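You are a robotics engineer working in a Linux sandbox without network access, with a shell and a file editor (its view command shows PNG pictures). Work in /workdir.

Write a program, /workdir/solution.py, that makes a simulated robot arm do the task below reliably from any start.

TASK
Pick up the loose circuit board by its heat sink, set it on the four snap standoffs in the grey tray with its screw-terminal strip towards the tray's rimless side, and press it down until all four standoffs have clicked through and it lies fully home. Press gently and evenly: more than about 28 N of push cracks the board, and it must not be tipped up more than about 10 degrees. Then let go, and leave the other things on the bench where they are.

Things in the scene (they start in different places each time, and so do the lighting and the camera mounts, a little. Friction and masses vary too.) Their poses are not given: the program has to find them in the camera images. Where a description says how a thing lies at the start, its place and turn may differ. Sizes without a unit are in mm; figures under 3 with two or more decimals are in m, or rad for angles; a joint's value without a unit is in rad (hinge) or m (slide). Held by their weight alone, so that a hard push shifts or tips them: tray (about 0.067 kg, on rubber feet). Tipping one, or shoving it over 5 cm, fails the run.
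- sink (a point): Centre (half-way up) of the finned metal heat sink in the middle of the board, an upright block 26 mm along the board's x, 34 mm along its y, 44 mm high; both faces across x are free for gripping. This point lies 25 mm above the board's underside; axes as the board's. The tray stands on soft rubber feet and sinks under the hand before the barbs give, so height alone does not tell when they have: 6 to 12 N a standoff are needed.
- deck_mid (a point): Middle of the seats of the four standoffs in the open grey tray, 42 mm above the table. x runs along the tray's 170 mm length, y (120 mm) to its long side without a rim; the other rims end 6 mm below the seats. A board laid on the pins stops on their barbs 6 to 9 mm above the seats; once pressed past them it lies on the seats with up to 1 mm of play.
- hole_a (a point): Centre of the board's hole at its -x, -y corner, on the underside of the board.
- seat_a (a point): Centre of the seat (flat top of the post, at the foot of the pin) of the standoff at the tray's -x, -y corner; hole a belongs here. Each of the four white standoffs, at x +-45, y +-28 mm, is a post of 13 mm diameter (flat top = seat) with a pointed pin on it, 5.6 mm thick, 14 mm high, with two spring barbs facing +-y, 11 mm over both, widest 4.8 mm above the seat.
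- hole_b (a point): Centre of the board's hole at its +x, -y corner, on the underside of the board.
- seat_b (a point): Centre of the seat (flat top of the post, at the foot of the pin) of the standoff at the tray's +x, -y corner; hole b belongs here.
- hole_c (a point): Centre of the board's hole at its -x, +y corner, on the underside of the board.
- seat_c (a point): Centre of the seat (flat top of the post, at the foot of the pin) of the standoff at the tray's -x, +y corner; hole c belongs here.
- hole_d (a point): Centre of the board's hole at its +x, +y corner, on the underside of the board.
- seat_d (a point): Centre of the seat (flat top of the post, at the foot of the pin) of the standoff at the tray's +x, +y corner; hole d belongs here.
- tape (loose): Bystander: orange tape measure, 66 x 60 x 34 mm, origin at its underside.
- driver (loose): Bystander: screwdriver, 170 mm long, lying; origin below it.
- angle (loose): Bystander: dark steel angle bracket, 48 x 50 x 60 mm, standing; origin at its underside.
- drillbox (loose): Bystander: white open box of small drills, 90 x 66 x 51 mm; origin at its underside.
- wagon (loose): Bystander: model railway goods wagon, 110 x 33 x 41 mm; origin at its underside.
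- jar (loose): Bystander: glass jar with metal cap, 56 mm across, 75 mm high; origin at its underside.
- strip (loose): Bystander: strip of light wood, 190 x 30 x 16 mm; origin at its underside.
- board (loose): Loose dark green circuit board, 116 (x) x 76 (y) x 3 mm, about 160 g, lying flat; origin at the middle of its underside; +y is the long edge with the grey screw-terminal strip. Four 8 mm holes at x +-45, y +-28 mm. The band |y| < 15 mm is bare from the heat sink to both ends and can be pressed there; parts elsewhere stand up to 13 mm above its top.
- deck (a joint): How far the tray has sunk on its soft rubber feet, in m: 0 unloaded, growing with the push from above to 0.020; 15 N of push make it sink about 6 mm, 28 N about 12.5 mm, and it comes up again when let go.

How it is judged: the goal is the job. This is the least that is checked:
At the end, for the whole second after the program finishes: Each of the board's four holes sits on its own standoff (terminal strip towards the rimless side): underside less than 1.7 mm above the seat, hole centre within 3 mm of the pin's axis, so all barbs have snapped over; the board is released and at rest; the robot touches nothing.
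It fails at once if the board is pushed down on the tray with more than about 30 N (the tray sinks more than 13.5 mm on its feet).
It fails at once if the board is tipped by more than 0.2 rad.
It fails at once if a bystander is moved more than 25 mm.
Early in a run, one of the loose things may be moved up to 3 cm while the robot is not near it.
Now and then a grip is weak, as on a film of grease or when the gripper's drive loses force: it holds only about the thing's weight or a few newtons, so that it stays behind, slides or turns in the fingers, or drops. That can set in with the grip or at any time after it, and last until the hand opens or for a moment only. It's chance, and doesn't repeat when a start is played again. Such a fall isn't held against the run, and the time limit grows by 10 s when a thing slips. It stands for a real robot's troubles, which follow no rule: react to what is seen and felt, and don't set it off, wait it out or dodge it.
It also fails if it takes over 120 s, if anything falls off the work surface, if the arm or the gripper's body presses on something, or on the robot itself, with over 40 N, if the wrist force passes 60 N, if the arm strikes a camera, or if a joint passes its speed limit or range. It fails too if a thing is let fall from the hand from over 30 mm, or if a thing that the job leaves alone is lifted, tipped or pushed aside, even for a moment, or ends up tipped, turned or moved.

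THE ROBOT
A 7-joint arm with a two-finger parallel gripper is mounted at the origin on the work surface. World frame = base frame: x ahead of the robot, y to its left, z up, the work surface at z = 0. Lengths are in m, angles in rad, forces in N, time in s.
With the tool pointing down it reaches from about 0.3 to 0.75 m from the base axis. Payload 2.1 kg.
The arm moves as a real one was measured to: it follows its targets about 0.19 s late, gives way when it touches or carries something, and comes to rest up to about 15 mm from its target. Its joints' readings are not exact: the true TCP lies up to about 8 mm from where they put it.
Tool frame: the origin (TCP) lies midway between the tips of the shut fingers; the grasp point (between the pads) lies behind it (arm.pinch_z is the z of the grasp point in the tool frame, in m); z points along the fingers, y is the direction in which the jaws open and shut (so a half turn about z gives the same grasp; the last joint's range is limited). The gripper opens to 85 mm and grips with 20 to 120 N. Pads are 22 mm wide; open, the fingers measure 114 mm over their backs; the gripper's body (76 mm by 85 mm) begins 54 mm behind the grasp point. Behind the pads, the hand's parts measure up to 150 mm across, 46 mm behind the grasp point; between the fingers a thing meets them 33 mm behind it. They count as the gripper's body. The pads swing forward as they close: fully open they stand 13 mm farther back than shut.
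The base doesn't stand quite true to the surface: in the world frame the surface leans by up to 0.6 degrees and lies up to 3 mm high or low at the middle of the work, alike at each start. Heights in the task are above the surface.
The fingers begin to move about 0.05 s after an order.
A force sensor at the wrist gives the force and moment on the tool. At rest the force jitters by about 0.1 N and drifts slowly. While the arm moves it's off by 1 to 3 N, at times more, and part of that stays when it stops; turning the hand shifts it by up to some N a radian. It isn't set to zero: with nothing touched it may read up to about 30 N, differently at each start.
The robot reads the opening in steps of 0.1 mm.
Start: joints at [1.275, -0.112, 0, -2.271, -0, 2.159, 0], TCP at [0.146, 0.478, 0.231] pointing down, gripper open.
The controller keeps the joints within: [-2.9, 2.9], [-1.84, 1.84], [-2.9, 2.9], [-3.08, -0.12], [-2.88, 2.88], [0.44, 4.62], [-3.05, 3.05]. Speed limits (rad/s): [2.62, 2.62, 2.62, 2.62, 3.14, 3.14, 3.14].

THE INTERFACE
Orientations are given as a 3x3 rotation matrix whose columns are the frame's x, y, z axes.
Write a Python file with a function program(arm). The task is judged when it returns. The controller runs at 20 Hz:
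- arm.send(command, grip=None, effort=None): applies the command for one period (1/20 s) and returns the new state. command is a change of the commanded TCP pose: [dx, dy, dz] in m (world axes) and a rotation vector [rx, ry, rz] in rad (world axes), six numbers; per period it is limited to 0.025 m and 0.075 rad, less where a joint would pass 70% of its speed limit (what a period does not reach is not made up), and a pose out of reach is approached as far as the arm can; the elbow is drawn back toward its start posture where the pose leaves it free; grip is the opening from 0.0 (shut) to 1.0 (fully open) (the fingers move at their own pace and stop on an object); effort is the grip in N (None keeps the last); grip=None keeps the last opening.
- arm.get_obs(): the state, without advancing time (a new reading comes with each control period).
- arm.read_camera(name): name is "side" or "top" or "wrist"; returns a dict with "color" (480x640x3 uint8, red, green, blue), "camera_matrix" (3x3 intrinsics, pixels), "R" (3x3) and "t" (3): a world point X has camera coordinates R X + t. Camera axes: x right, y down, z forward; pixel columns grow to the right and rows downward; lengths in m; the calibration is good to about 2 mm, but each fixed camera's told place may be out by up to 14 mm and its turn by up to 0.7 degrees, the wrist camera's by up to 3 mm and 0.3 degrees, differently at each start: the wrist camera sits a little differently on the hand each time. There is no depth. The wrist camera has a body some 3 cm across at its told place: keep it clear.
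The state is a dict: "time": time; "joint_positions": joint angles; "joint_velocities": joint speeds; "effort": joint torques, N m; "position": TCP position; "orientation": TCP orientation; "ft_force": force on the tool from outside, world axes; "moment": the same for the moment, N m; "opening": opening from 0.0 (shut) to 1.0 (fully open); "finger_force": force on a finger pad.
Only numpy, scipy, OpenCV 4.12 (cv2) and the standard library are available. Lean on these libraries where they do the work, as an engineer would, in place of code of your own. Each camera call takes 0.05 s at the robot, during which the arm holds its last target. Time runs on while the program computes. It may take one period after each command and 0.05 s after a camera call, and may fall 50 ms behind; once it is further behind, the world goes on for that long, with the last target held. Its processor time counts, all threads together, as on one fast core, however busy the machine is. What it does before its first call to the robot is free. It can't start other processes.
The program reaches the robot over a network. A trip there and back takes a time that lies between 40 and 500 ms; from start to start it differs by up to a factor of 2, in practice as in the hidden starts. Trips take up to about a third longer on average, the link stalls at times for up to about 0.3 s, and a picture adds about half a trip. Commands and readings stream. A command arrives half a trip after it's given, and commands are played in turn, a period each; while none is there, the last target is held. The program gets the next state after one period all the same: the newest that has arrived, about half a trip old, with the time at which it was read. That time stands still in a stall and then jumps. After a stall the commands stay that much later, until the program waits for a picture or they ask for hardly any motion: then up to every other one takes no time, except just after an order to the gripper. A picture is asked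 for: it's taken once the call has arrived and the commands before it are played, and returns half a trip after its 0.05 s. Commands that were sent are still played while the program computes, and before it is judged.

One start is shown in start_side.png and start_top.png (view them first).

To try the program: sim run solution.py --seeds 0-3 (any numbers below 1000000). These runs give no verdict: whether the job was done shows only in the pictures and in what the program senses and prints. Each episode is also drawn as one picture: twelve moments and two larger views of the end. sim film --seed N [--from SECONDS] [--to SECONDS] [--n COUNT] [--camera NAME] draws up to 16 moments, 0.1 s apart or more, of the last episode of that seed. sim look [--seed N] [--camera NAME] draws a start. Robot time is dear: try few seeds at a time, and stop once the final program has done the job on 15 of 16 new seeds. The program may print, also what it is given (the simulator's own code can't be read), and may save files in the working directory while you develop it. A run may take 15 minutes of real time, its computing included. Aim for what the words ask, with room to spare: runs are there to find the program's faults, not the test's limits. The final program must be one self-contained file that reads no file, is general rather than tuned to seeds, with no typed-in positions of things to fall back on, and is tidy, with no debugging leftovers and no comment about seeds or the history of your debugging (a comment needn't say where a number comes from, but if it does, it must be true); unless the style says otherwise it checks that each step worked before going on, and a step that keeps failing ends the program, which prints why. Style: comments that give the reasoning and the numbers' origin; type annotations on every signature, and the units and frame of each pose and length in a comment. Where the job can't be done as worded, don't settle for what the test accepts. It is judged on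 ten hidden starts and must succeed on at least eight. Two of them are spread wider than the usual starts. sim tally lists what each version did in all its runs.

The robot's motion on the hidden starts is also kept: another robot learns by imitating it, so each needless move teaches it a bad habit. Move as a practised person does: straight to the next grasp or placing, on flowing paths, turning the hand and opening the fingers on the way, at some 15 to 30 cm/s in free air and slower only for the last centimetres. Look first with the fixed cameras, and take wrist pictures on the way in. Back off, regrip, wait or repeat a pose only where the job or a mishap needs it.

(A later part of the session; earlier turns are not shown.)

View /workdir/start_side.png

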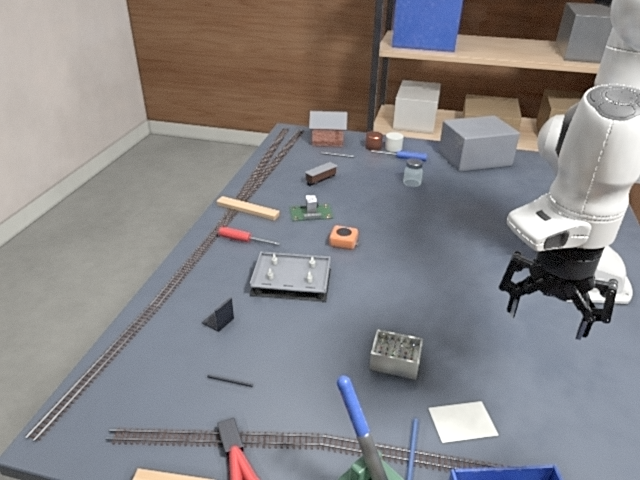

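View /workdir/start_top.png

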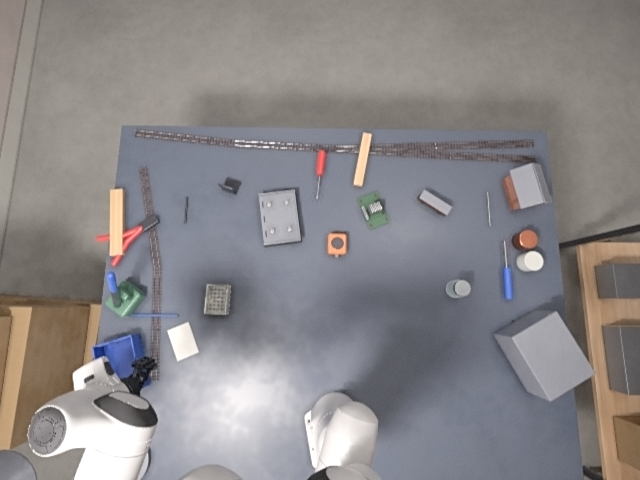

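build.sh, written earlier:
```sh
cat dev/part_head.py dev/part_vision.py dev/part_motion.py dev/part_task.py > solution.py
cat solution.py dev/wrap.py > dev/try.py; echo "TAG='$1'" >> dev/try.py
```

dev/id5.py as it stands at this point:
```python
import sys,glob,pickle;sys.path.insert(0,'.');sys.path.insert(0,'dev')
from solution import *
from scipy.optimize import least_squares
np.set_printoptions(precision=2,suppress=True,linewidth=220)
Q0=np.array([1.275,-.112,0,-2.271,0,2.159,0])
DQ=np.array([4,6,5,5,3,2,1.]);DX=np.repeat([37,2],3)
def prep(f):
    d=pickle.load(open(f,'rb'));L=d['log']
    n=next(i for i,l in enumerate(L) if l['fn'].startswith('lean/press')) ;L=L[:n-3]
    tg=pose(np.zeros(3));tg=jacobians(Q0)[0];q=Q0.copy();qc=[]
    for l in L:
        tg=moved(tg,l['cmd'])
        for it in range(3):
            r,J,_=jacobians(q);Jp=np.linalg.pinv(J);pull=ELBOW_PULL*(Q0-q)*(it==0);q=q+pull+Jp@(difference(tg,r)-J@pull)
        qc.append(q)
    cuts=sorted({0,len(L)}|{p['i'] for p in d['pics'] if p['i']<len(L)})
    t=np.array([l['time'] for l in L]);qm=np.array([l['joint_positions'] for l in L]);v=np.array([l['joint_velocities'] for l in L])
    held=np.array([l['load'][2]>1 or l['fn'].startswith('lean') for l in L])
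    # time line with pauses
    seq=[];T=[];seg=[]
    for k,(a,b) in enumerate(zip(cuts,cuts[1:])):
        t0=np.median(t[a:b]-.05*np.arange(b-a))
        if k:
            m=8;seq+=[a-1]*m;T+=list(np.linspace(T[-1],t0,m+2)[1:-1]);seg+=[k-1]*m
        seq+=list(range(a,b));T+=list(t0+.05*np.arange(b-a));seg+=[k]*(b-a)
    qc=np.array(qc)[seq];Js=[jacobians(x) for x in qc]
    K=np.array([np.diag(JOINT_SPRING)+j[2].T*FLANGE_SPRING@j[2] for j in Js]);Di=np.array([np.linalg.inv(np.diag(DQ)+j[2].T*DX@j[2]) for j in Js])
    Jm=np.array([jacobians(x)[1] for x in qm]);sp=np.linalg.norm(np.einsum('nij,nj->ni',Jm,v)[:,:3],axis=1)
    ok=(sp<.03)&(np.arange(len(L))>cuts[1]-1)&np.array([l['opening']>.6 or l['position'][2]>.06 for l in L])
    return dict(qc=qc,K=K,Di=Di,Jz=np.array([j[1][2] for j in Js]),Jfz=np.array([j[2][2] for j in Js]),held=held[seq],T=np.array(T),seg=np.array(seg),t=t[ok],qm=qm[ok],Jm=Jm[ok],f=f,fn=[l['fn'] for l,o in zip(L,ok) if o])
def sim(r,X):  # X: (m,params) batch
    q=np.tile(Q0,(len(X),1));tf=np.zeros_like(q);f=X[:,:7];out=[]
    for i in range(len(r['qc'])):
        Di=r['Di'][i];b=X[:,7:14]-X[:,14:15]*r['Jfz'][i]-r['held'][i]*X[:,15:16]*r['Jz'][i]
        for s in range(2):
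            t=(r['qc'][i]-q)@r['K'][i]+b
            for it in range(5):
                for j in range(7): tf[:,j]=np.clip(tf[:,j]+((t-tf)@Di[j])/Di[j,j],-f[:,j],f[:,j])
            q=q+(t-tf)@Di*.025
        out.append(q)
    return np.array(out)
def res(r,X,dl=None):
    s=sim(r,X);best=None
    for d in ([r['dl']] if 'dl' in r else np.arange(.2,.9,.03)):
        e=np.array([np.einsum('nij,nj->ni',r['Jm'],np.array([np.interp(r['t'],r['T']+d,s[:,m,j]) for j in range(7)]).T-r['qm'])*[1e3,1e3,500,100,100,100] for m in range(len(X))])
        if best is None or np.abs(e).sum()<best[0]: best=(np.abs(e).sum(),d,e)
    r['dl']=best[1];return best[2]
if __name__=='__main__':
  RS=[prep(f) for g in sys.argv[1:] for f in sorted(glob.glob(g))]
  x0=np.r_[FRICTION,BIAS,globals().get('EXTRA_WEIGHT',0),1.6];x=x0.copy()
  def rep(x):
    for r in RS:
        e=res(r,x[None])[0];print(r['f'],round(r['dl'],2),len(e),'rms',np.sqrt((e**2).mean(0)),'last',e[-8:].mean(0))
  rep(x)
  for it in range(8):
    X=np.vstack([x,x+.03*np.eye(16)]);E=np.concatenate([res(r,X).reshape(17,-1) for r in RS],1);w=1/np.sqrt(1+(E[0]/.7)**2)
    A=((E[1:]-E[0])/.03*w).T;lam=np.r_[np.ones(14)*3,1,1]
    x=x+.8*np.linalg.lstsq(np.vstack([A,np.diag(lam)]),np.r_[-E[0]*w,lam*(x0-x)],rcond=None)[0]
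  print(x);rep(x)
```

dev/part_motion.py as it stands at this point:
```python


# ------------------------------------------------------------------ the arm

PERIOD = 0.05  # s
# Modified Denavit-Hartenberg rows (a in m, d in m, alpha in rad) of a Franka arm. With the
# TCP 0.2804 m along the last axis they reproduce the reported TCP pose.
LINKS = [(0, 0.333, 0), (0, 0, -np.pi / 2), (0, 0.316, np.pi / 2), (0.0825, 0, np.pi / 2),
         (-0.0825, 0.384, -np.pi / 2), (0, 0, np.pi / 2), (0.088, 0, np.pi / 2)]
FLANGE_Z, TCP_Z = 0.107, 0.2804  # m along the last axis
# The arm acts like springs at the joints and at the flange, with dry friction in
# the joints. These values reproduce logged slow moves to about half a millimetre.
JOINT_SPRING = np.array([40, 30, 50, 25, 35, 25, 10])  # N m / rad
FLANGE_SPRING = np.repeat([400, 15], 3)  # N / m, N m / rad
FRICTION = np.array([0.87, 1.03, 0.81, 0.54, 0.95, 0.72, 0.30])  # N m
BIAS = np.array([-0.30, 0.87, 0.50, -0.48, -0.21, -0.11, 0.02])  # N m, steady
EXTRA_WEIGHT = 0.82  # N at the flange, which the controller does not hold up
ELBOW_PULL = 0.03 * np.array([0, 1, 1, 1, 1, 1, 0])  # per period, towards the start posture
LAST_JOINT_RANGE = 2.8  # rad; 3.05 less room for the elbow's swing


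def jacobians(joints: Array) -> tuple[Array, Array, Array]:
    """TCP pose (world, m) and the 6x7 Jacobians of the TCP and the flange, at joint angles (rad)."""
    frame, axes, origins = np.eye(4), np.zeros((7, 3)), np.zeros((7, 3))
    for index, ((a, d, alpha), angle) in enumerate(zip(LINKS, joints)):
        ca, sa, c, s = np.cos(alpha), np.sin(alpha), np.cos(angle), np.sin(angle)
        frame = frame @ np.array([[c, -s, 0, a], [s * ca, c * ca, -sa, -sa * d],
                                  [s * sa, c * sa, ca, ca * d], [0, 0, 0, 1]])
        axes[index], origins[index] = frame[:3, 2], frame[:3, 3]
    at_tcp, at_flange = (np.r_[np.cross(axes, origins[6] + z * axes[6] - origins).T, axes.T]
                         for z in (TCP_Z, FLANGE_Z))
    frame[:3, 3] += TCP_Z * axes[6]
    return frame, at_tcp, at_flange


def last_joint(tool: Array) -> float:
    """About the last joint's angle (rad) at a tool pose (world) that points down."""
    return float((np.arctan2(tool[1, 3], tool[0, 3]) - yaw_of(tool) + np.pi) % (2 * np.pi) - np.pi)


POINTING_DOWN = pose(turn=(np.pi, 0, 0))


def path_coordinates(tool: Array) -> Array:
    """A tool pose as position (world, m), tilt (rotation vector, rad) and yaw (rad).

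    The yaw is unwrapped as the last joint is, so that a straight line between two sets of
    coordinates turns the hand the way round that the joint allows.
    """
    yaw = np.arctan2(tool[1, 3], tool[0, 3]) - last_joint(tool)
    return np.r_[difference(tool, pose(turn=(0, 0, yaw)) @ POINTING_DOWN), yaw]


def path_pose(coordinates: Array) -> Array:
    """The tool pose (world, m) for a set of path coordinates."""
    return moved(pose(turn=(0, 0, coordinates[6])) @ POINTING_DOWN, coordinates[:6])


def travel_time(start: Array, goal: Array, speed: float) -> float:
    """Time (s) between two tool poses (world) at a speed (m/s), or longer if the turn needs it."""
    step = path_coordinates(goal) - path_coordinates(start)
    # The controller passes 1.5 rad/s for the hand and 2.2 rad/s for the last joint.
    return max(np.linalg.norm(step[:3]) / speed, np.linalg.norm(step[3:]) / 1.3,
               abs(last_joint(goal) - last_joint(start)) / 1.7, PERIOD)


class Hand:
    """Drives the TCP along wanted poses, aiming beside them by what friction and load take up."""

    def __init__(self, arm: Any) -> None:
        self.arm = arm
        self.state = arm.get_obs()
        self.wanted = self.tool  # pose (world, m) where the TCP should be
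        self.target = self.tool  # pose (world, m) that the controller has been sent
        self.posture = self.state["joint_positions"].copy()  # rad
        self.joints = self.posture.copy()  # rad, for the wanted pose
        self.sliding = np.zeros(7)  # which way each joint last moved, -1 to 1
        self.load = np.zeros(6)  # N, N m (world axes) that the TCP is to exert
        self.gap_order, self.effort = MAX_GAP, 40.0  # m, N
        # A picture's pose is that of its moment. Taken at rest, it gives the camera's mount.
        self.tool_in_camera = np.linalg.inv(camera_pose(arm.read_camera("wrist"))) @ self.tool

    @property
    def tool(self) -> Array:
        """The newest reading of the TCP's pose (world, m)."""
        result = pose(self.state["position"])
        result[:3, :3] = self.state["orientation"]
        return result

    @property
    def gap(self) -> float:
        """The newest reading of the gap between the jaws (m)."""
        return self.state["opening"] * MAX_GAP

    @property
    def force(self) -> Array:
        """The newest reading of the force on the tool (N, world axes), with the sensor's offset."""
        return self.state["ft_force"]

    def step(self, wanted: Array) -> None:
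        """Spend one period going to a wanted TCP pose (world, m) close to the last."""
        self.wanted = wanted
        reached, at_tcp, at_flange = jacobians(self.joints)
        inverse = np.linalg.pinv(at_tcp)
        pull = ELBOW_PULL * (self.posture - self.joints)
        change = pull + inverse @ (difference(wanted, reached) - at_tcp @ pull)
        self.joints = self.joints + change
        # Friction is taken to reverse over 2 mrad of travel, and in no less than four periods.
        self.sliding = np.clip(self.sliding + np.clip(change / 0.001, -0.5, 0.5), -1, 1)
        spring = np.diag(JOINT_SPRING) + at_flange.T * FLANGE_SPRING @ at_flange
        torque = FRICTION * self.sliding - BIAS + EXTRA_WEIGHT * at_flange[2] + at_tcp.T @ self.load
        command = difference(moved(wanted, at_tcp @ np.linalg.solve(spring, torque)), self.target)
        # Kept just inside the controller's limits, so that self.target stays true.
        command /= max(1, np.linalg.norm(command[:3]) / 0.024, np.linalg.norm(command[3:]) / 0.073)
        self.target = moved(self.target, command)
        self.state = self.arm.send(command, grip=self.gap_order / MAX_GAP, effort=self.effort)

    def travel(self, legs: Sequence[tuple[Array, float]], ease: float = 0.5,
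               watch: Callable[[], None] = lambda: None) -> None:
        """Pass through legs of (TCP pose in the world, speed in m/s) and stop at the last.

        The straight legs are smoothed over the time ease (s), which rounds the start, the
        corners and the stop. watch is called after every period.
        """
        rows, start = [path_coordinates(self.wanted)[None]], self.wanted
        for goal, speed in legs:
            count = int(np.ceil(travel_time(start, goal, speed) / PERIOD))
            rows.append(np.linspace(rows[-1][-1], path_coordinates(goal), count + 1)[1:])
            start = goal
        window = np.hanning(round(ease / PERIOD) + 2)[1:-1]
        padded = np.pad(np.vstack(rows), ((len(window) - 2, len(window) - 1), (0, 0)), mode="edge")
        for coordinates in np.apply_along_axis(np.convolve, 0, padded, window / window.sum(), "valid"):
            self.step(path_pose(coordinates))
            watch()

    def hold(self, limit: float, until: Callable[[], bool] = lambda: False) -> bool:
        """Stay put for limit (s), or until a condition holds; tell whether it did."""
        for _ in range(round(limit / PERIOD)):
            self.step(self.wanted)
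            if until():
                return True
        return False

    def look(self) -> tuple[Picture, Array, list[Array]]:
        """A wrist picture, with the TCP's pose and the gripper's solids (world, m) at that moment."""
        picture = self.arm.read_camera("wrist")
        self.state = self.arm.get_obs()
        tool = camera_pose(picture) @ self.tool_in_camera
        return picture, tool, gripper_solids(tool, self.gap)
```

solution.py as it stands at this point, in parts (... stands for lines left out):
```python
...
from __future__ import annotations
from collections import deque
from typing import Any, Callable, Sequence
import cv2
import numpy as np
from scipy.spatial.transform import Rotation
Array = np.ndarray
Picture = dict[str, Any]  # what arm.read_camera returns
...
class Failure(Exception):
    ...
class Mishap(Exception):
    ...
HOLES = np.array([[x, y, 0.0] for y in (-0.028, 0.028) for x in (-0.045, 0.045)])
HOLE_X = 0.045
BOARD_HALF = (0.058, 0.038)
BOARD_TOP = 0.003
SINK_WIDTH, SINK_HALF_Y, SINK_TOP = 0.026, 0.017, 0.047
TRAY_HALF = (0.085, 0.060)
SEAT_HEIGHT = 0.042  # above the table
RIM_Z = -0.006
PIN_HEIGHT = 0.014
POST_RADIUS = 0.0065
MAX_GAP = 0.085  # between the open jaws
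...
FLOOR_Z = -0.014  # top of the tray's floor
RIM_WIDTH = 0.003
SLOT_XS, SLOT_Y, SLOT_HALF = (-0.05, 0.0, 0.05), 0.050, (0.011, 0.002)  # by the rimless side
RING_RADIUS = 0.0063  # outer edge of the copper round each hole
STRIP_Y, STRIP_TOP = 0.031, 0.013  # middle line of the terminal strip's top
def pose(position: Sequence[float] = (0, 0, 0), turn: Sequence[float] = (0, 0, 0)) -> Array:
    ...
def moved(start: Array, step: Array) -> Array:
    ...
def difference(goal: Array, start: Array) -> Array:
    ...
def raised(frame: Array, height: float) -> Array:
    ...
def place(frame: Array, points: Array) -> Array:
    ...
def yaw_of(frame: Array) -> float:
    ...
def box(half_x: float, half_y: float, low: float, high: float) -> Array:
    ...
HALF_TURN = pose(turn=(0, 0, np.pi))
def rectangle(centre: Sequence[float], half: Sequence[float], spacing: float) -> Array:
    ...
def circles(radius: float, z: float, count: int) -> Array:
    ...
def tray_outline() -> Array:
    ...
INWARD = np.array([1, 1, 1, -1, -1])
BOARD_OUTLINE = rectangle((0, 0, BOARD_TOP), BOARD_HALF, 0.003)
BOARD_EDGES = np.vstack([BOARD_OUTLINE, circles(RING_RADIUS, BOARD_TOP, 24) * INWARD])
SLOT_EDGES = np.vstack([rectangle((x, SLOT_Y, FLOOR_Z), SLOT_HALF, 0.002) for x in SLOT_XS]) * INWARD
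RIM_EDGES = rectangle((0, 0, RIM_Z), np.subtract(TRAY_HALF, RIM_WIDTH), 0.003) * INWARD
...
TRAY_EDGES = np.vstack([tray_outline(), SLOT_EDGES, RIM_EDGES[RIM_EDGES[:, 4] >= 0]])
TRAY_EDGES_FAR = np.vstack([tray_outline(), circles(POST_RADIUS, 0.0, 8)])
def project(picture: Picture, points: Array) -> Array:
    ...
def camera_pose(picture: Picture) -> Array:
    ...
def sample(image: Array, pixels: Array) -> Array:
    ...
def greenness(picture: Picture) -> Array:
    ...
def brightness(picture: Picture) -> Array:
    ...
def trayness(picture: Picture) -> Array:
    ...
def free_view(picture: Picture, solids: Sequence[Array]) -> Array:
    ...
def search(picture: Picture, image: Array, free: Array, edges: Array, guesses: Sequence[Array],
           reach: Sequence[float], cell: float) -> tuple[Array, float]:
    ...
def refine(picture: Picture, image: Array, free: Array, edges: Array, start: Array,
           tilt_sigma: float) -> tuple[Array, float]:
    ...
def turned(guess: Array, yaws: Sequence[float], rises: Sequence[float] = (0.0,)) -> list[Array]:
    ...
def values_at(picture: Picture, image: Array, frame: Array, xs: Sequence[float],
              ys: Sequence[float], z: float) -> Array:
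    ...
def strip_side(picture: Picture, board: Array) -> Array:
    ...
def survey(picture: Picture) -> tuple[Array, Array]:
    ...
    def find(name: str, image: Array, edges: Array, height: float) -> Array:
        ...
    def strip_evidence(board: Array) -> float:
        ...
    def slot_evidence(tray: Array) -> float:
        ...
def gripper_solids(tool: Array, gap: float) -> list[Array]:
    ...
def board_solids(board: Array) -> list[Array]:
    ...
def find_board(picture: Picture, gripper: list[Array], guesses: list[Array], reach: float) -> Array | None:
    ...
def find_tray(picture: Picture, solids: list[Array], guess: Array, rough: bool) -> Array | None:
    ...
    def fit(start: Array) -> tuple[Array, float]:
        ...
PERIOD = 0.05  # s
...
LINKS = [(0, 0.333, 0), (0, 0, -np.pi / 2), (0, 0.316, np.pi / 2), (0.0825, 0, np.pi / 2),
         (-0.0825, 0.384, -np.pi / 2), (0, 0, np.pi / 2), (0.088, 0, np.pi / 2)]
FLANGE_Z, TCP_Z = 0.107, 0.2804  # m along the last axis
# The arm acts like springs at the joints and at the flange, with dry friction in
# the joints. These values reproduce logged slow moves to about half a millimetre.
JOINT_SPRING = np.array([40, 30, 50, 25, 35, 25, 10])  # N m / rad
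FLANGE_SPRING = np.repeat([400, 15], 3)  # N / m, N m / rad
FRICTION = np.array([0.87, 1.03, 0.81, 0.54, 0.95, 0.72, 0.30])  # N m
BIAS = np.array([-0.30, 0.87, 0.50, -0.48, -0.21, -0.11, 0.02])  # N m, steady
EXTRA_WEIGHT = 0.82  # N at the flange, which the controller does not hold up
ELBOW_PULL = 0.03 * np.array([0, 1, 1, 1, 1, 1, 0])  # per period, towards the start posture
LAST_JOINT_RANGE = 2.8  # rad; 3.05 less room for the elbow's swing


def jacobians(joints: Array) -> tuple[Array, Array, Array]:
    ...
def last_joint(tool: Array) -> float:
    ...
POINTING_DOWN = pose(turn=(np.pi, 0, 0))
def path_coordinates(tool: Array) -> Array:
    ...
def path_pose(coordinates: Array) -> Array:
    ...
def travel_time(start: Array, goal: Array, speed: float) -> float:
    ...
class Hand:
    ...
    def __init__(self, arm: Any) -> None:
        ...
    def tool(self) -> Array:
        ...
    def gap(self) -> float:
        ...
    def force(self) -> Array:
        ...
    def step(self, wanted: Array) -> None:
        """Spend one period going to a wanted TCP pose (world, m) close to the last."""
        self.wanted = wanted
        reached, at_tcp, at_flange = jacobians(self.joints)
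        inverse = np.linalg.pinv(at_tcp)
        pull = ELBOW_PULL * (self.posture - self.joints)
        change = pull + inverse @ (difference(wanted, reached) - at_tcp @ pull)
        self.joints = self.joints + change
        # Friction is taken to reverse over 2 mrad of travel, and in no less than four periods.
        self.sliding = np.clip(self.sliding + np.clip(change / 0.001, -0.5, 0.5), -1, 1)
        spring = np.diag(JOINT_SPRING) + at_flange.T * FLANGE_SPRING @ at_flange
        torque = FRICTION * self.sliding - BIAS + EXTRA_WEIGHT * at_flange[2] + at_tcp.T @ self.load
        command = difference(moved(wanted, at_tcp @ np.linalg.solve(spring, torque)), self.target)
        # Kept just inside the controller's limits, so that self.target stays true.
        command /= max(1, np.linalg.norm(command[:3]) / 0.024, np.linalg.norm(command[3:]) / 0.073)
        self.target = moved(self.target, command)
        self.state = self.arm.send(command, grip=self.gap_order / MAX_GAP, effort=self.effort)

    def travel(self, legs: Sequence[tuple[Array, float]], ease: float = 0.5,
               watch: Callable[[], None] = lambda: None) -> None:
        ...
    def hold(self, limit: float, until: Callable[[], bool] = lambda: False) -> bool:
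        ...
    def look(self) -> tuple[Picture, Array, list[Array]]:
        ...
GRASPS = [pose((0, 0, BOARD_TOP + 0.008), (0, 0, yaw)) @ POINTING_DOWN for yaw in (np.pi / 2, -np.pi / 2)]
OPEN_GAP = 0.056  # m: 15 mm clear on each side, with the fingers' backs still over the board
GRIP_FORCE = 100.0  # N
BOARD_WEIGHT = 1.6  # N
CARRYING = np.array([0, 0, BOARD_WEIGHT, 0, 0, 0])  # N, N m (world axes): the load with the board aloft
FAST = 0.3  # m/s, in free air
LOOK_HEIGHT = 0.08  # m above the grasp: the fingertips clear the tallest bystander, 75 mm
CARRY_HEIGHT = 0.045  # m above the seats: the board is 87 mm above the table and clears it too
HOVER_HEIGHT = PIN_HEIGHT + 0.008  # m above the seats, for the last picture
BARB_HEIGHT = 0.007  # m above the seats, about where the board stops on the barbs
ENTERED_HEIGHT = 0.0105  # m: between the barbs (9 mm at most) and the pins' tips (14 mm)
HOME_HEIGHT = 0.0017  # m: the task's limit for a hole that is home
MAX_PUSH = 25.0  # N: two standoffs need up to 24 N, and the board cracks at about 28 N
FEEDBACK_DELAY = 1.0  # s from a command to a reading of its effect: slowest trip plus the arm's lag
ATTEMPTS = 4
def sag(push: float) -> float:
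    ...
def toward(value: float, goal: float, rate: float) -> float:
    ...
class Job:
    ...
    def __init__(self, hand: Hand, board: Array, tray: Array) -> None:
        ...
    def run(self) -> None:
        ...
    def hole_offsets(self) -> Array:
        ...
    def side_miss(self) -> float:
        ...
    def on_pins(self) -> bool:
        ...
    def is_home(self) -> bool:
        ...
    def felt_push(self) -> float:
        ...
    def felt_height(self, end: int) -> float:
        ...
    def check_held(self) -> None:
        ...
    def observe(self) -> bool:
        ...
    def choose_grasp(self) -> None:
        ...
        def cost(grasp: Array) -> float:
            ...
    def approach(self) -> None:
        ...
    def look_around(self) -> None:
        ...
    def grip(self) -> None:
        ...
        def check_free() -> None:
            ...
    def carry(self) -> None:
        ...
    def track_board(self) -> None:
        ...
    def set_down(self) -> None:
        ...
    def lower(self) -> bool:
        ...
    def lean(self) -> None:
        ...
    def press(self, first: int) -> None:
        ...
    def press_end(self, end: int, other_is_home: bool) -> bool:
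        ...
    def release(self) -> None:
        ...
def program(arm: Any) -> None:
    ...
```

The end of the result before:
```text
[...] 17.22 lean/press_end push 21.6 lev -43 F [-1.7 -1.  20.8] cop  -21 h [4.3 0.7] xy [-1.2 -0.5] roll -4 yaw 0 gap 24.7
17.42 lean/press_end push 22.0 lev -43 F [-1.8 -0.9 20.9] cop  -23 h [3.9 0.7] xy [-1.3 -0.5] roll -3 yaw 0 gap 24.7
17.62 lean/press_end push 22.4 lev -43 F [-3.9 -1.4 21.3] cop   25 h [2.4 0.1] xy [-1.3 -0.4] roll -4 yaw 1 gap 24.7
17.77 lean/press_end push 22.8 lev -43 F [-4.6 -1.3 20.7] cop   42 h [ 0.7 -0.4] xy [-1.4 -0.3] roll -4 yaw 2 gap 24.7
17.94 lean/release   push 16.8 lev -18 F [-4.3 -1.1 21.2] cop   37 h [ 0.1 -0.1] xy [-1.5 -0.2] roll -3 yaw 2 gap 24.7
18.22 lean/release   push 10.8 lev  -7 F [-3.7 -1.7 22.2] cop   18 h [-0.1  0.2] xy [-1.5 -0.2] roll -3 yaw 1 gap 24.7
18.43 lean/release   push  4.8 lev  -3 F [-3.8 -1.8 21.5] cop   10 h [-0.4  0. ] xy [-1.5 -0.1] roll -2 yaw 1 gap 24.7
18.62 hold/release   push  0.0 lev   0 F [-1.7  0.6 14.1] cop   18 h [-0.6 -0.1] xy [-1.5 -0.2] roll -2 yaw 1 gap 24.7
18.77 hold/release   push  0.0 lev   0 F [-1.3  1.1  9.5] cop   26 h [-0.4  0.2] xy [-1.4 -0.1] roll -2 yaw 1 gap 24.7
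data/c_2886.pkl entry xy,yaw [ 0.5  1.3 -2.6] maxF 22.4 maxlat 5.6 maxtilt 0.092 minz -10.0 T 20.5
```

```bash
cd /workdir; sed -i 's/lam=np.r_\[np.ones(14)\*3,1,1\]/lam=np.r_[np.ones(14)*3,1,30]/' dev/id5.py; python3 dev/id5.py 'data/b_*' 'data/c_*'
```

```text
data/b_11107.pkl 0.53 65 rms [0.47 0.49 0.36 0.08 0.13 0.13] last [-0.04  0.39 -0.48  0.    0.06  0.06]
data/b_42901.pkl 0.47 54 rms [1.75 1.91 0.8  0.24 0.24 0.16] last [ 0.12  0.38 -0.9   0.27 -0.28 -0.02]
data/b_96152.pkl 0.5 53 rms [0.86 0.62 0.4  0.13 0.13 0.13] last [-0.13 -0.18 -0.13  0.04  0.03  0.03]
data/c_15673.pkl 0.53 54 rms [0.85 0.67 0.5  0.17 0.13 0.16] last [-0.21 -0.33 -0.56  0.03  0.02  0.02]
data/c_2886.pkl 0.59 58 rms [1.05 1.74 0.63 0.12 0.27 0.23] last [-0.53 -0.53  0.   -0.04  0.21  0.44]
data/c_98498.pkl 0.44 51 rms [0.82 1.52 0.73 0.08 0.2  0.13] last [-0.91  0.52 -0.36 -0.05  0.22  0.09]
[ 0.6   0.91  0.46  0.54  0.94  0.72  0.28 -0.12  0.93  0.29 -0.6  -0.2  -0.1   0.02  0.57  1.59]
data/b_11107.pkl 0.53 65 rms [0.48 0.56 0.33 0.11 0.09 0.15] last [ 0.12  0.64 -0.55  0.04 -0.02  0.03]
data/b_42901.pkl 0.47 54 rms [1.57 1.44 0.78 0.23 0.31 0.16] last [ 0.18  0.52 -1.02  0.17 -0.39 -0.06]
data/b_96152.pkl 0.5 53 rms [0.75 0.8  0.36 0.14 0.12 0.1 ] last [ 0.02 -0.14 -0.23  0.03 -0.05 -0.01]
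data/c_15673.pkl 0.53 54 rms [0.83 0.72 0.49 0.13 0.09 0.13] last [-0.04 -0.26 -0.65  0.05 -0.07 -0.03]
data/c_2886.pkl 0.59 58 rms [0.84 1.23 0.63 0.21 0.16 0.18] last [-0.24 -0.89 -0.11 -0.32  0.03  0.36]
data/c_98498.pkl 0.44 51 rms [0.58 0.83 0.64 0.1  0.15 0.1 ] last [-0.7   0.05 -0.47 -0.11  0.13  0.02]
```

```bash
cd /workdir; cat > dev/off.py <<'E'
import sys;sys.path.insert(0,'.');sys.path.insert(0,'dev')
import numpy as np,types
from multiprocessing import Pool
Q0=np.array([1.275,-.112,0,-2.271,0,2.159,0]);DQ=np.array([4,6,5,5,3,2,1.]);DX=np.repeat([37,2],3)
SRC=open('solution.py').read()
def run(a):
    subs,seed=a;src=SRC
    for x,y in subs: assert x in src,x;src=src.replace(x,y)
    S=types.ModuleType('S');exec(src,S.__dict__)
    rng=np.random.default_rng(seed)
    f=np.array([.75,.97,.65,.54,.94,.72,.29])*rng.uniform(.9,1.1,7);b=np.array([-.21,.9,.4,-.54,-.2,-.1,.02])
    class Fake:
        def __init__(s): s.q=Q0.copy();s.qc=Q0.copy();s.tg=S.jacobians(Q0)[0];s.tf=np.zeros(7);s.tr=[]
        def get_obs(s):
            T=S.jacobians(s.q)[0];return dict(position=T[:3,3],orientation=T[:3,:3],joint_positions=s.q,opening=1,time=0)
        def adv(s):
            _,J,Jf=S.jacobians(s.q);K=np.diag(S.JOINT_SPRING)+Jf.T*S.FLANGE_SPRING@Jf;Di=np.linalg.inv(np.diag(DQ)+Jf.T*DX@Jf)
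            for _ in range(2):
                t=K@(s.qc-s.q)+b-.7*Jf[2]-1.6*J[2]
                for it in range(5):
                    for j in range(7): s.tf[j]=np.clip(s.tf[j]+Di[j]@(t-s.tf)/Di[j,j],-f[j],f[j])
                s.q=s.q+Di@(t-s.tf)*.025
            s.tr.append(S.jacobians(s.q)[0])
        def send(s,c,grip,effort):
            s.tg=S.moved(s.tg,c)
            for it in range(2):
                r,J,_=S.jacobians(s.qc);p=S.ELBOW_PULL*(Q0-s.qc)*(it==0);s.qc=s.qc+p+np.linalg.pinv(J)@(S.difference(s.tg,r)-J@p)
            s.adv();return s.get_obs()
        def read_camera(s,n):
            for _ in range(8): s.adv()
            return dict(R=np.eye(3),t=np.zeros(3))
    A=Fake();h=S.Hand(A);h.load=S.CARRYING;g=S.GRASPS[rng.integers(2)];sg=rng.choice([-1,1])
    B=S.pose((rng.uniform(.45,.62),-sg*rng.uniform(.07,.28),0),(0,0,rng.uniform(0,3)));T=S.pose((rng.uniform(.45,.63),sg*rng.uniform(.07,.28),.042),(0,0,rng.uniform(-.4,.4)))
    h.travel([(S.raised(B@g,.08),.3)],.7);h.hold(2)
    h.travel([(T@S.pose((*rng.normal(0,.012,2),.045),rng.normal(0,.018,3))@g,.3)],.7);A.read_camera('')
    h.travel([(T@S.pose((*rng.normal(0,.0004,2),.022),rng.normal(0,.003,3))@g,.08)]);A.read_camera('');n=len(A.tr)
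    h.travel([(T@S.raised(g,.019),.015),(T@S.raised(g,.007),.025)],ease=.3);h.hold(.5)
    R=[np.linalg.inv(T)@t@np.linalg.inv(g) for t in A.tr[n:]];e=next(r for r in R if r[2,3]<.014)
    return np.linalg.norm((S.place(e,S.HOLES)-S.HOLES)[:,:2],axis=1).max()*1e3
P=[("[0.87, 1.03, 0.81, 0.54, 0.95, 0.72, 0.30]","[.75,.97,.65,.54,.94,.72,.29]"),("[-0.30, 0.87, 0.50, -0.48, -0.21, -0.11, 0.02]","[-.21,.9,.4,-.54,-.2,-.1,.02]"),("0.82  # N","0.7  # N")]
if __name__=='__main__':
  with Pool(4) as p:
    for name,subs in [('cur',[]),('new',P)]+[(f'{d} {r} {k}',P+[("change / 0.001, -0.5, 0.5",f"change / {d}, -{r}, {r}"),("FRICTION * self.sliding",f"{k}*FRICTION * self.sliding")]) for d,r,k in ((.001,1,1),(.0003,.5,1),(.0003,1,1),(.003,.5,1),(.001,.5,.85),(.0003,1,.9))]:
        e=np.array(p.map(run,[(subs,s) for s in range(48)]));print(name,e.mean().round(2),np.sort(e)[-4:].round(2))
E
OMP_NUM_THREADS=1 python3 dev/off.py
```

```text
cur 0.48 [1.11 1.4  1.47 1.59]
new 0.52 [1.21 1.33 1.58 1.82]
0.001 1 1 0.52 [1.21 1.53 1.61 1.8 ]
0.0003 0.5 1 0.56 [1.08 1.15 1.7  2.22]
0.0003 1 1 0.58 [1.19 1.25 1.65 2.23]
0.003 0.5 1 0.63 [1.18 1.25 1.5  2.41]
0.001 0.5 0.85 1.01 [1.53 1.6  1.64 2.56]
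0.0003 1 0.9 0.89 [1.52 1.77 2.16 2.73]
```

```bash
cd /workdir; sed -i 's/\[0.87, 1.03, 0.81, 0.54, 0.95, 0.72, 0.30\]/[0.75, 0.97, 0.65, 0.54, 0.94, 0.72, 0.29]/; s/\[-0.30, 0.87, 0.50, -0.48, -0.21, -0.11, 0.02\]/[-0.21, 0.90, 0.40, -0.54, -0.20, -0.10, 0.02]/; s/EXTRA_WEIGHT = 0.82/EXTRA_WEIGHT = 0.7/; s/to about half a millimetre/to about a millimetre/' dev/part_motion.py
cat > dev/fault.py <<'E'

_send=Rec.send;ST=dict(n=0,done=False)
def _fs(s,c,grip=None,effort=None):
    fn=sys._getframe(3).f_code.co_name
    trig={'stay':fn=='carry','drop':fn=='carry' and np.linalg.norm(HAND[0].wanted[:2,3]-JOB[0].tray[:2,3])<.2 and HAND[0].wanted[2,3]>.09,'over':fn=='set_down'}.get(FAULT,False)
    if (trig or ST['n']) and ST['n']<(18 if FAULT=='stay' else 8): ST['n']+=1;grip=.42
    o=s.arm.send(c,grip,effort);s.log.append(dict(o,cmd=np.array(c),grip=grip,wanted=HAND[0].wanted,target=HAND[0].target,load=HAND[0].load.copy(),fn=sys._getframe(2).f_code.co_name+'/'+fn,job=dict(JOB[0].__dict__,hand=None)));return o
Rec.send=_fs
_lo=Job.lower;_pe=Job.press_end
def _l(s):
    if FAULT=='miss' and not ST['done']: ST['done']=True;s.tray=s.tray@pose((.005,.003,0))
    return _lo(s)
def _p(s,end,other_is_home):
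    if FAULT=='half' and other_is_home and not ST['done']: ST['done']=True;return False
    return _pe(s,end,other_is_home)
Job.lower=_l;Job.press_end=_p
E
i=8; for F in stay drop over miss half; do sh dev/build.sh f$F; (cat dev/try.py dev/fault.py; echo "FAULT='$F'") > dev/try_$F.py; echo "== $F"; sim run dev/try_$F.py --seeds $i; i=$((i+1)); done; python3 dev/an.py 'data/f*'
```

```text
== stay
seed 8: ran (50.61 s, 0.71 s of it while the program computed)
  peaks (forces smoothed over 0.04 s; joint_speed as a share of its limit): {'wrist_N': 12.33, 'joint_speed': 0.31}
  printed:
    Attempt 1: the board is not in the fingers.
    15.9 obs True miss [-1.6 -0.3  0.1  2.5  2.  -7.8] rel [-14.3  -2.5  55.8 -11.2  -9.8  -2.4] holes [56.6 55.6 56.1 55. ] grasp [  -0.4    0.    12.2    9.8    7.2 1572.2] shares [0.98, 0.98, 0.97, 0.97, 0.97, 0.97, 0.99, 0.98, 0.73, 0.72]
    17.6 obs True miss [-3.5 -0.2  2.5  0.9  4.3 -2.6] rel [-2.6  0.2 25.6 -4.2 11.4  9.1] holes [25.5 25.1 26.1 25.7] grasp [  -0.4    0.    12.2   12.6    5.6 1573.9] shares [1.0, 1.0, 0.87]
    The pins did not enter the holes; lining up again.
    22.1 obs True miss [-3.8 -1.7  0.3 -2.4  3.9 -1.4] rel [-4.6 -1.2 20.8 -7.7  5.7 -1.6] holes [21.  20.3 21.3 20.6] grasp [  -0.4    0.    12.1   12.1    4.7 1573.6] shares [1.0, 1.0, 0.87]
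    The pins did not enter the holes; lining up again.
    26.7 obs True miss [-3.4 -2.1 -0.6 -2.1 10.6 -2.6] rel [ -3.9  -1.2  21.5 -15.3   2.2  -1.3] holes [22.1 20.7 22.2 20.8] grasp [  -0.4   -0.    12.2   12.2    6.  1572.8] shares [1.0, 0.99, 0.87]
    The pins did not enter the holes; lining up again.
    31.2 obs True miss [-3.2 -2.1 -0.3 -3.8 11.5 -1.6] rel [ -3.8  -1.4  21.1 -15.8   1.2  -0.5] holes [21.8 20.3 21.8 20.4] grasp [  -0.4   -0.    12.2   11.5    6.3 1572.5] shares [1.0, 1.0, 0.87]
    The pins did not enter the holes; lining up again.
    35.8 obs True miss [-3.  -2.1 -0.2 -5.2 10.8 -0.7] rel [ -3.7  -1.4  21.1 -13.2   0.1  -1.1] holes [21.7 20.5 21.7 20.5] grasp [  -0.3   -0.    12.1   10.9    3.7 1573. ] shares [1.0, 1.0, 0.87]
    The pins did not enter the holes; lining up again.
    40.4 obs True miss [-2.8 -2.2 -0.2 -5.4 10.7 -0.9] rel [ -3.3  -1.4  21.5 -16.5  -2.8  -0.1] holes [22.3 20.8 22.1 20.6] grasp [  -0.3   -0.    12.2   11.7    5.  1572.8] shares [1.0, 1.0, 0.84]
    The pins did not enter the holes; lining up again.
    44.9 obs True miss [-2.6 -1.8 -0.1 -2.4  8.6 -3.2] rel [ -3.4  -1.4  21.1 -12.3  -0.2  -1.5] holes [21.7 20.6 21.7 20.6] grasp [  -0.3   -0.    12.2   10.3    5.4 1572.4] shares [1.0, 1.0, 0.83]
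    The pins did not enter the holes; lining up again.
    Stopped: the board's holes could not be brought onto the pins.
    /workdir/data/fstay_80162.pkl
seed 8 drawn, picture: /workdir/pics/film_11_8.png
1 run
== drop
seed 9: ran (26.79 s, 0.8 s of it while the program computed)
  peaks (forces smoothed over 0.04 s; joint_speed as a share of its limit): {'wrist_N': 18.47, 'joint_speed': 0.47}
  printed:
    Attempt 1: the board is not in the fingers.
    16.9 obs True miss [-1.5  2.8 -0.  -2.6  1.9  4.8] rel [  5.9   5.8  45.8 -14.2   8.1  16.4] holes [46.2 44.9 46.6 45.3] grasp [   -1.8    -0.8    11.9     8.3     0.1 -1568.7] shares [0.93, 0.93, 0.0, 0.0, 0.95, 0.95, 0.87, 0.88, 0.93]
    18.4 obs True miss [-0.5  0.4 -0.9 -3.7  4.   0.6] rel [ 0.7 -0.2 22.7 -9.6 -2.7 -4.7] holes [23.2 22.4 23.1 22.2] grasp [   -1.7    -0.8    11.9     6.      0.3 -1567.7] shares [0.87, 0.87, 1.0]
    24.3 obs True miss [ 0.5  0.9  1.3 -2.9  2.  -2.8] rel [ 0.9  0.1 -0.2 -3.8 -3.8 -0.1] holes [ 0.1 -0.2 -0.1 -0.4] grasp [   -1.3    -0.6    13.4     4.7     3.2 -1569.5] shares [0.85, 0.85, 0.92]
    The board is home on all four standoffs.
    /workdir/data/fdrop_74112.pkl
seed 9 drawn, picture: /workdir/pics/film_12_9.png
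1 run
== over
seed 10: ran (27.27 s, 0.51 s of it while the program computed)
  peaks (forces smoothed over 0.04 s; joint_speed as a share of its limit): {'wrist_N': 20.38, 'joint_speed': 0.45}
  printed:
    10.0 obs True miss [-0.9  0.3  2.5  2.2 -3.3  3. ] rel [  4.   -2.1  45.5 -11.7   7.9  30.7] holes [45.9 44.8 46.3 45.2] grasp [  -1.4   -0.9   11.9    7.7    2.6 1568.8] shares [0.97, 0.97, 1.0, 1.0, 0.94]
    11.7 obs True miss [  6.   -1.4  15.    1.9 -10.4   1.7] rel [ 7.2 -0.7 13.6 15.7  4.2  0.7] holes [12.7 14.1 13.  14.4] grasp [  -1.1    0.2   38.5    7.1   -9.2 1569.7] shares [0.53, 0.55, 1.0, 1.0, 0.98]
    13.6 obs True miss [ 0.5  1.5  2.   3.4 -1.7  0.7] rel [ 0.4  2.  19.1  5.1  4.5 -0.6] holes [18.8 19.2 19.  19.5] grasp [  -1.     0.2   38.6    6.3  -16.8 1571.1] shares [1.0, 1.0, 1.0]
    16.3 obs True miss [-0.4  1.2 -0.2  1.9  0.3  0.2] rel [-0.1 -0.1  7.   3.6 -4.4 -1. ] holes [6.9 7.2 6.7 7. ] grasp [  -1.1    1.1   38.5   12.9  -24.8 1572.6] shares [1.0, 1.0, 1.0]
    Attempt 1: the board is not home.
    18.6 obs True miss [-0.2  1.1 -0.1  1.5  1.5  0.2] rel [ 0.8 -0.2  6.8 -4.5  1.7 -1.5] holes [7.  6.6 7.1 6.6] grasp [  -1.2    0.5   11.3   -5.4    1.  1570.8] shares [0.99, 0.99, 0.98]
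    24.6 obs True miss [ 1.  -0.3  1.6  3.5  1.3 -4.5] rel [ 0.9 -0.  -0.2 -4.7 -4.8 -3.1] holes [ 0.1 -0.3 -0.2 -0.6] grasp [  -0.7    0.4   12.7    1.7   -1.  1570. ] shares [0.99, 0.98, 0.99]
    The board is home on all four standoffs.
    /workdir/data/fover_20684.pkl
seed 10 drawn, picture: /workdir/pics/film_13_10.png
1 run
== miss
seed 11: ran (27.38 s, 0.92 s of it while the program computed)
  peaks (forces smoothed over 0.04 s; joint_speed as a share of its limit): {'wrist_N': 20.15, 'joint_speed': 0.42}
  printed:
    9.3 obs True miss [-0.  -1.7  2.6  2.3 -1.3 -8.5] rel [-18.2  -7.9  46.5  -4.2  -6.6 -14.1] holes [46.9 46.5 46.6 46.2] grasp [   1.5    0.5   11.5    9.1    2.4 1570.8] shares [1.0, 1.0, 0.92, 0.92, 0.87]
    10.8 obs True miss [-0.4  1.4  0.6  1.9 -0.9 -1.1] rel [ -3.3   0.4  27.  -10.6   6.    1.7] holes [27.3 26.4 27.6 26.7] grasp [   1.4    0.4   11.5   11.1    6.8 1571.3] shares [0.97, 0.97, 0.78, 0.78, 0.69]
    The pins did not enter the holes; lining up again.
    15.8 obs True miss [ 0.8  1.1  2.6  2.  -2.3  0.7] rel [ 5.7  4.3 22.4  1.1  5.2  0.2] holes [22.2 22.3 22.5 22.6] grasp [   1.4    0.4   11.5    9.1    3.2 1572.5] shares [0.97, 0.97, 0.89]
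    17.0 obs True miss [ 1.1  0.5  1.7  1.6 -0.6  0.1] rel [ 3.2  1.9 23.3 -7.5  1.5  0.7] holes [23.6 22.9 23.6 23. ] grasp [   1.4    0.4   11.6    9.9    5.1 1572. ] shares [0.97, 0.97, 0.8, 0.8, 0.68]
    24.8 obs True miss [-0.5  1.6  1.7 -0.1 -0.5 -0.4] rel [-0.7 -0.2 -0.3 -9.5 -1.6  2.1] holes [ 0.2 -0.7  0.1 -0.8] grasp [   1.5    0.3   13.5   11.    12.3 1569.1] shares [0.97, 0.97, 0.98]
    The board is home on all four standoffs.
    /workdir/data/fmiss_24487.pkl
seed 11 drawn, picture: /workdir/pics/film_14_11.png
1 run
== half
seed 12: ran (24.13 s, 0.38 s of it while the program computed)
  peaks (forces smoothed over 0.04 s; joint_speed as a share of its limit): {'wrist_N': 13.88, 'joint_speed': 0.54}
  printed:
    10.0 obs True miss [-2.5  2.1  0.2 -5.4  3.1  9. ] rel [-9.4  2.1 45.5 -6.4  5.3 51.5] holes [45.6 45.  45.9 45.3] grasp [   -0.3    -0.     12.6     8.3     7.1 -1569.1] shares [0.87, 0.87, 0.99, 0.99, 0.99]
    11.5 obs True miss [-2.  -0.8 -1.  -5.1  4.9  0.9] rel [-2.4 -1.2 24.6 -9.5 -4.8  0.7] holes [25.2 24.3 24.9 24.1] grasp [   -0.3     0.1    12.7    11.2     8.  -1569.1] shares [0.96, 0.96, 0.99]
    16.3 obs True miss [-0.1 -0.5  0.4 -8.6  1.  -2.2] rel [ -0.    0.    3.5 -74.8  -1.2  -0.9] holes [6.9 0.2 6.9 0.1] grasp [   -0.     -0.     14.1    16.8    25.1 -1570.3] shares [0.97, 0.97, 0.98]
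    Attempt 1: the board is not home.
    18.1 obs True miss [ 0.2 -1.6  0.7 -9.2  2.   0.9] rel [  0.3  -0.1   3.6 -78.5  -1.4  -1.4] holes [7.2 0.2 7.1 0.1] grasp [   -0.2    -1.5    11.4     9.6    -3.8 -1570.1] shares [0.98, 0.99, 0.98]
    21.5 obs True miss [-0.3  0.1  0.5 -4.9  3.6  0.3] rel [ 0.6 -0.3 -0.2  0.7 -1.   1.2] holes [-0.2 -0.1 -0.3 -0.2] grasp [   -0.4    -1.8    11.8    17.4    -2.7 -1571.3] shares [1.0, 1.0, 0.99]
    The board is home on all four standoffs.
    /workdir/data/fhalf_89743.pkl
seed 12 drawn, picture: /workdir/pics/film_15_12.png
1 run
data/fstay_80162.pkl entry xy,yaw None maxF 11.6 maxlat 7.8 maxtilt 0.018 minz 15.2 T 48.9
data/fdrop_74112.pkl entry xy,yaw [-0.4  0.7 -2.4] maxF 20.5 maxlat 4.7 maxtilt 0.085 minz -8.9 T 25.1
data/fover_20684.pkl entry xy,yaw [-0.4  1.1  0.1] maxF 22.1 maxlat 5.7 maxtilt 0.087 minz -9.6 T 25.4
data/fmiss_24487.pkl entry xy,yaw [-0.7  0.9  0.3] maxF 21.6 maxlat 6.5 maxtilt 0.090 minz -9.4 T 25.7
data/fhalf_89743.pkl entry xy,yaw [-0.1 -0.9  0. ] maxF 15.9 maxlat 4.6 maxtilt 0.101 minz -6.2 T 22.4
```

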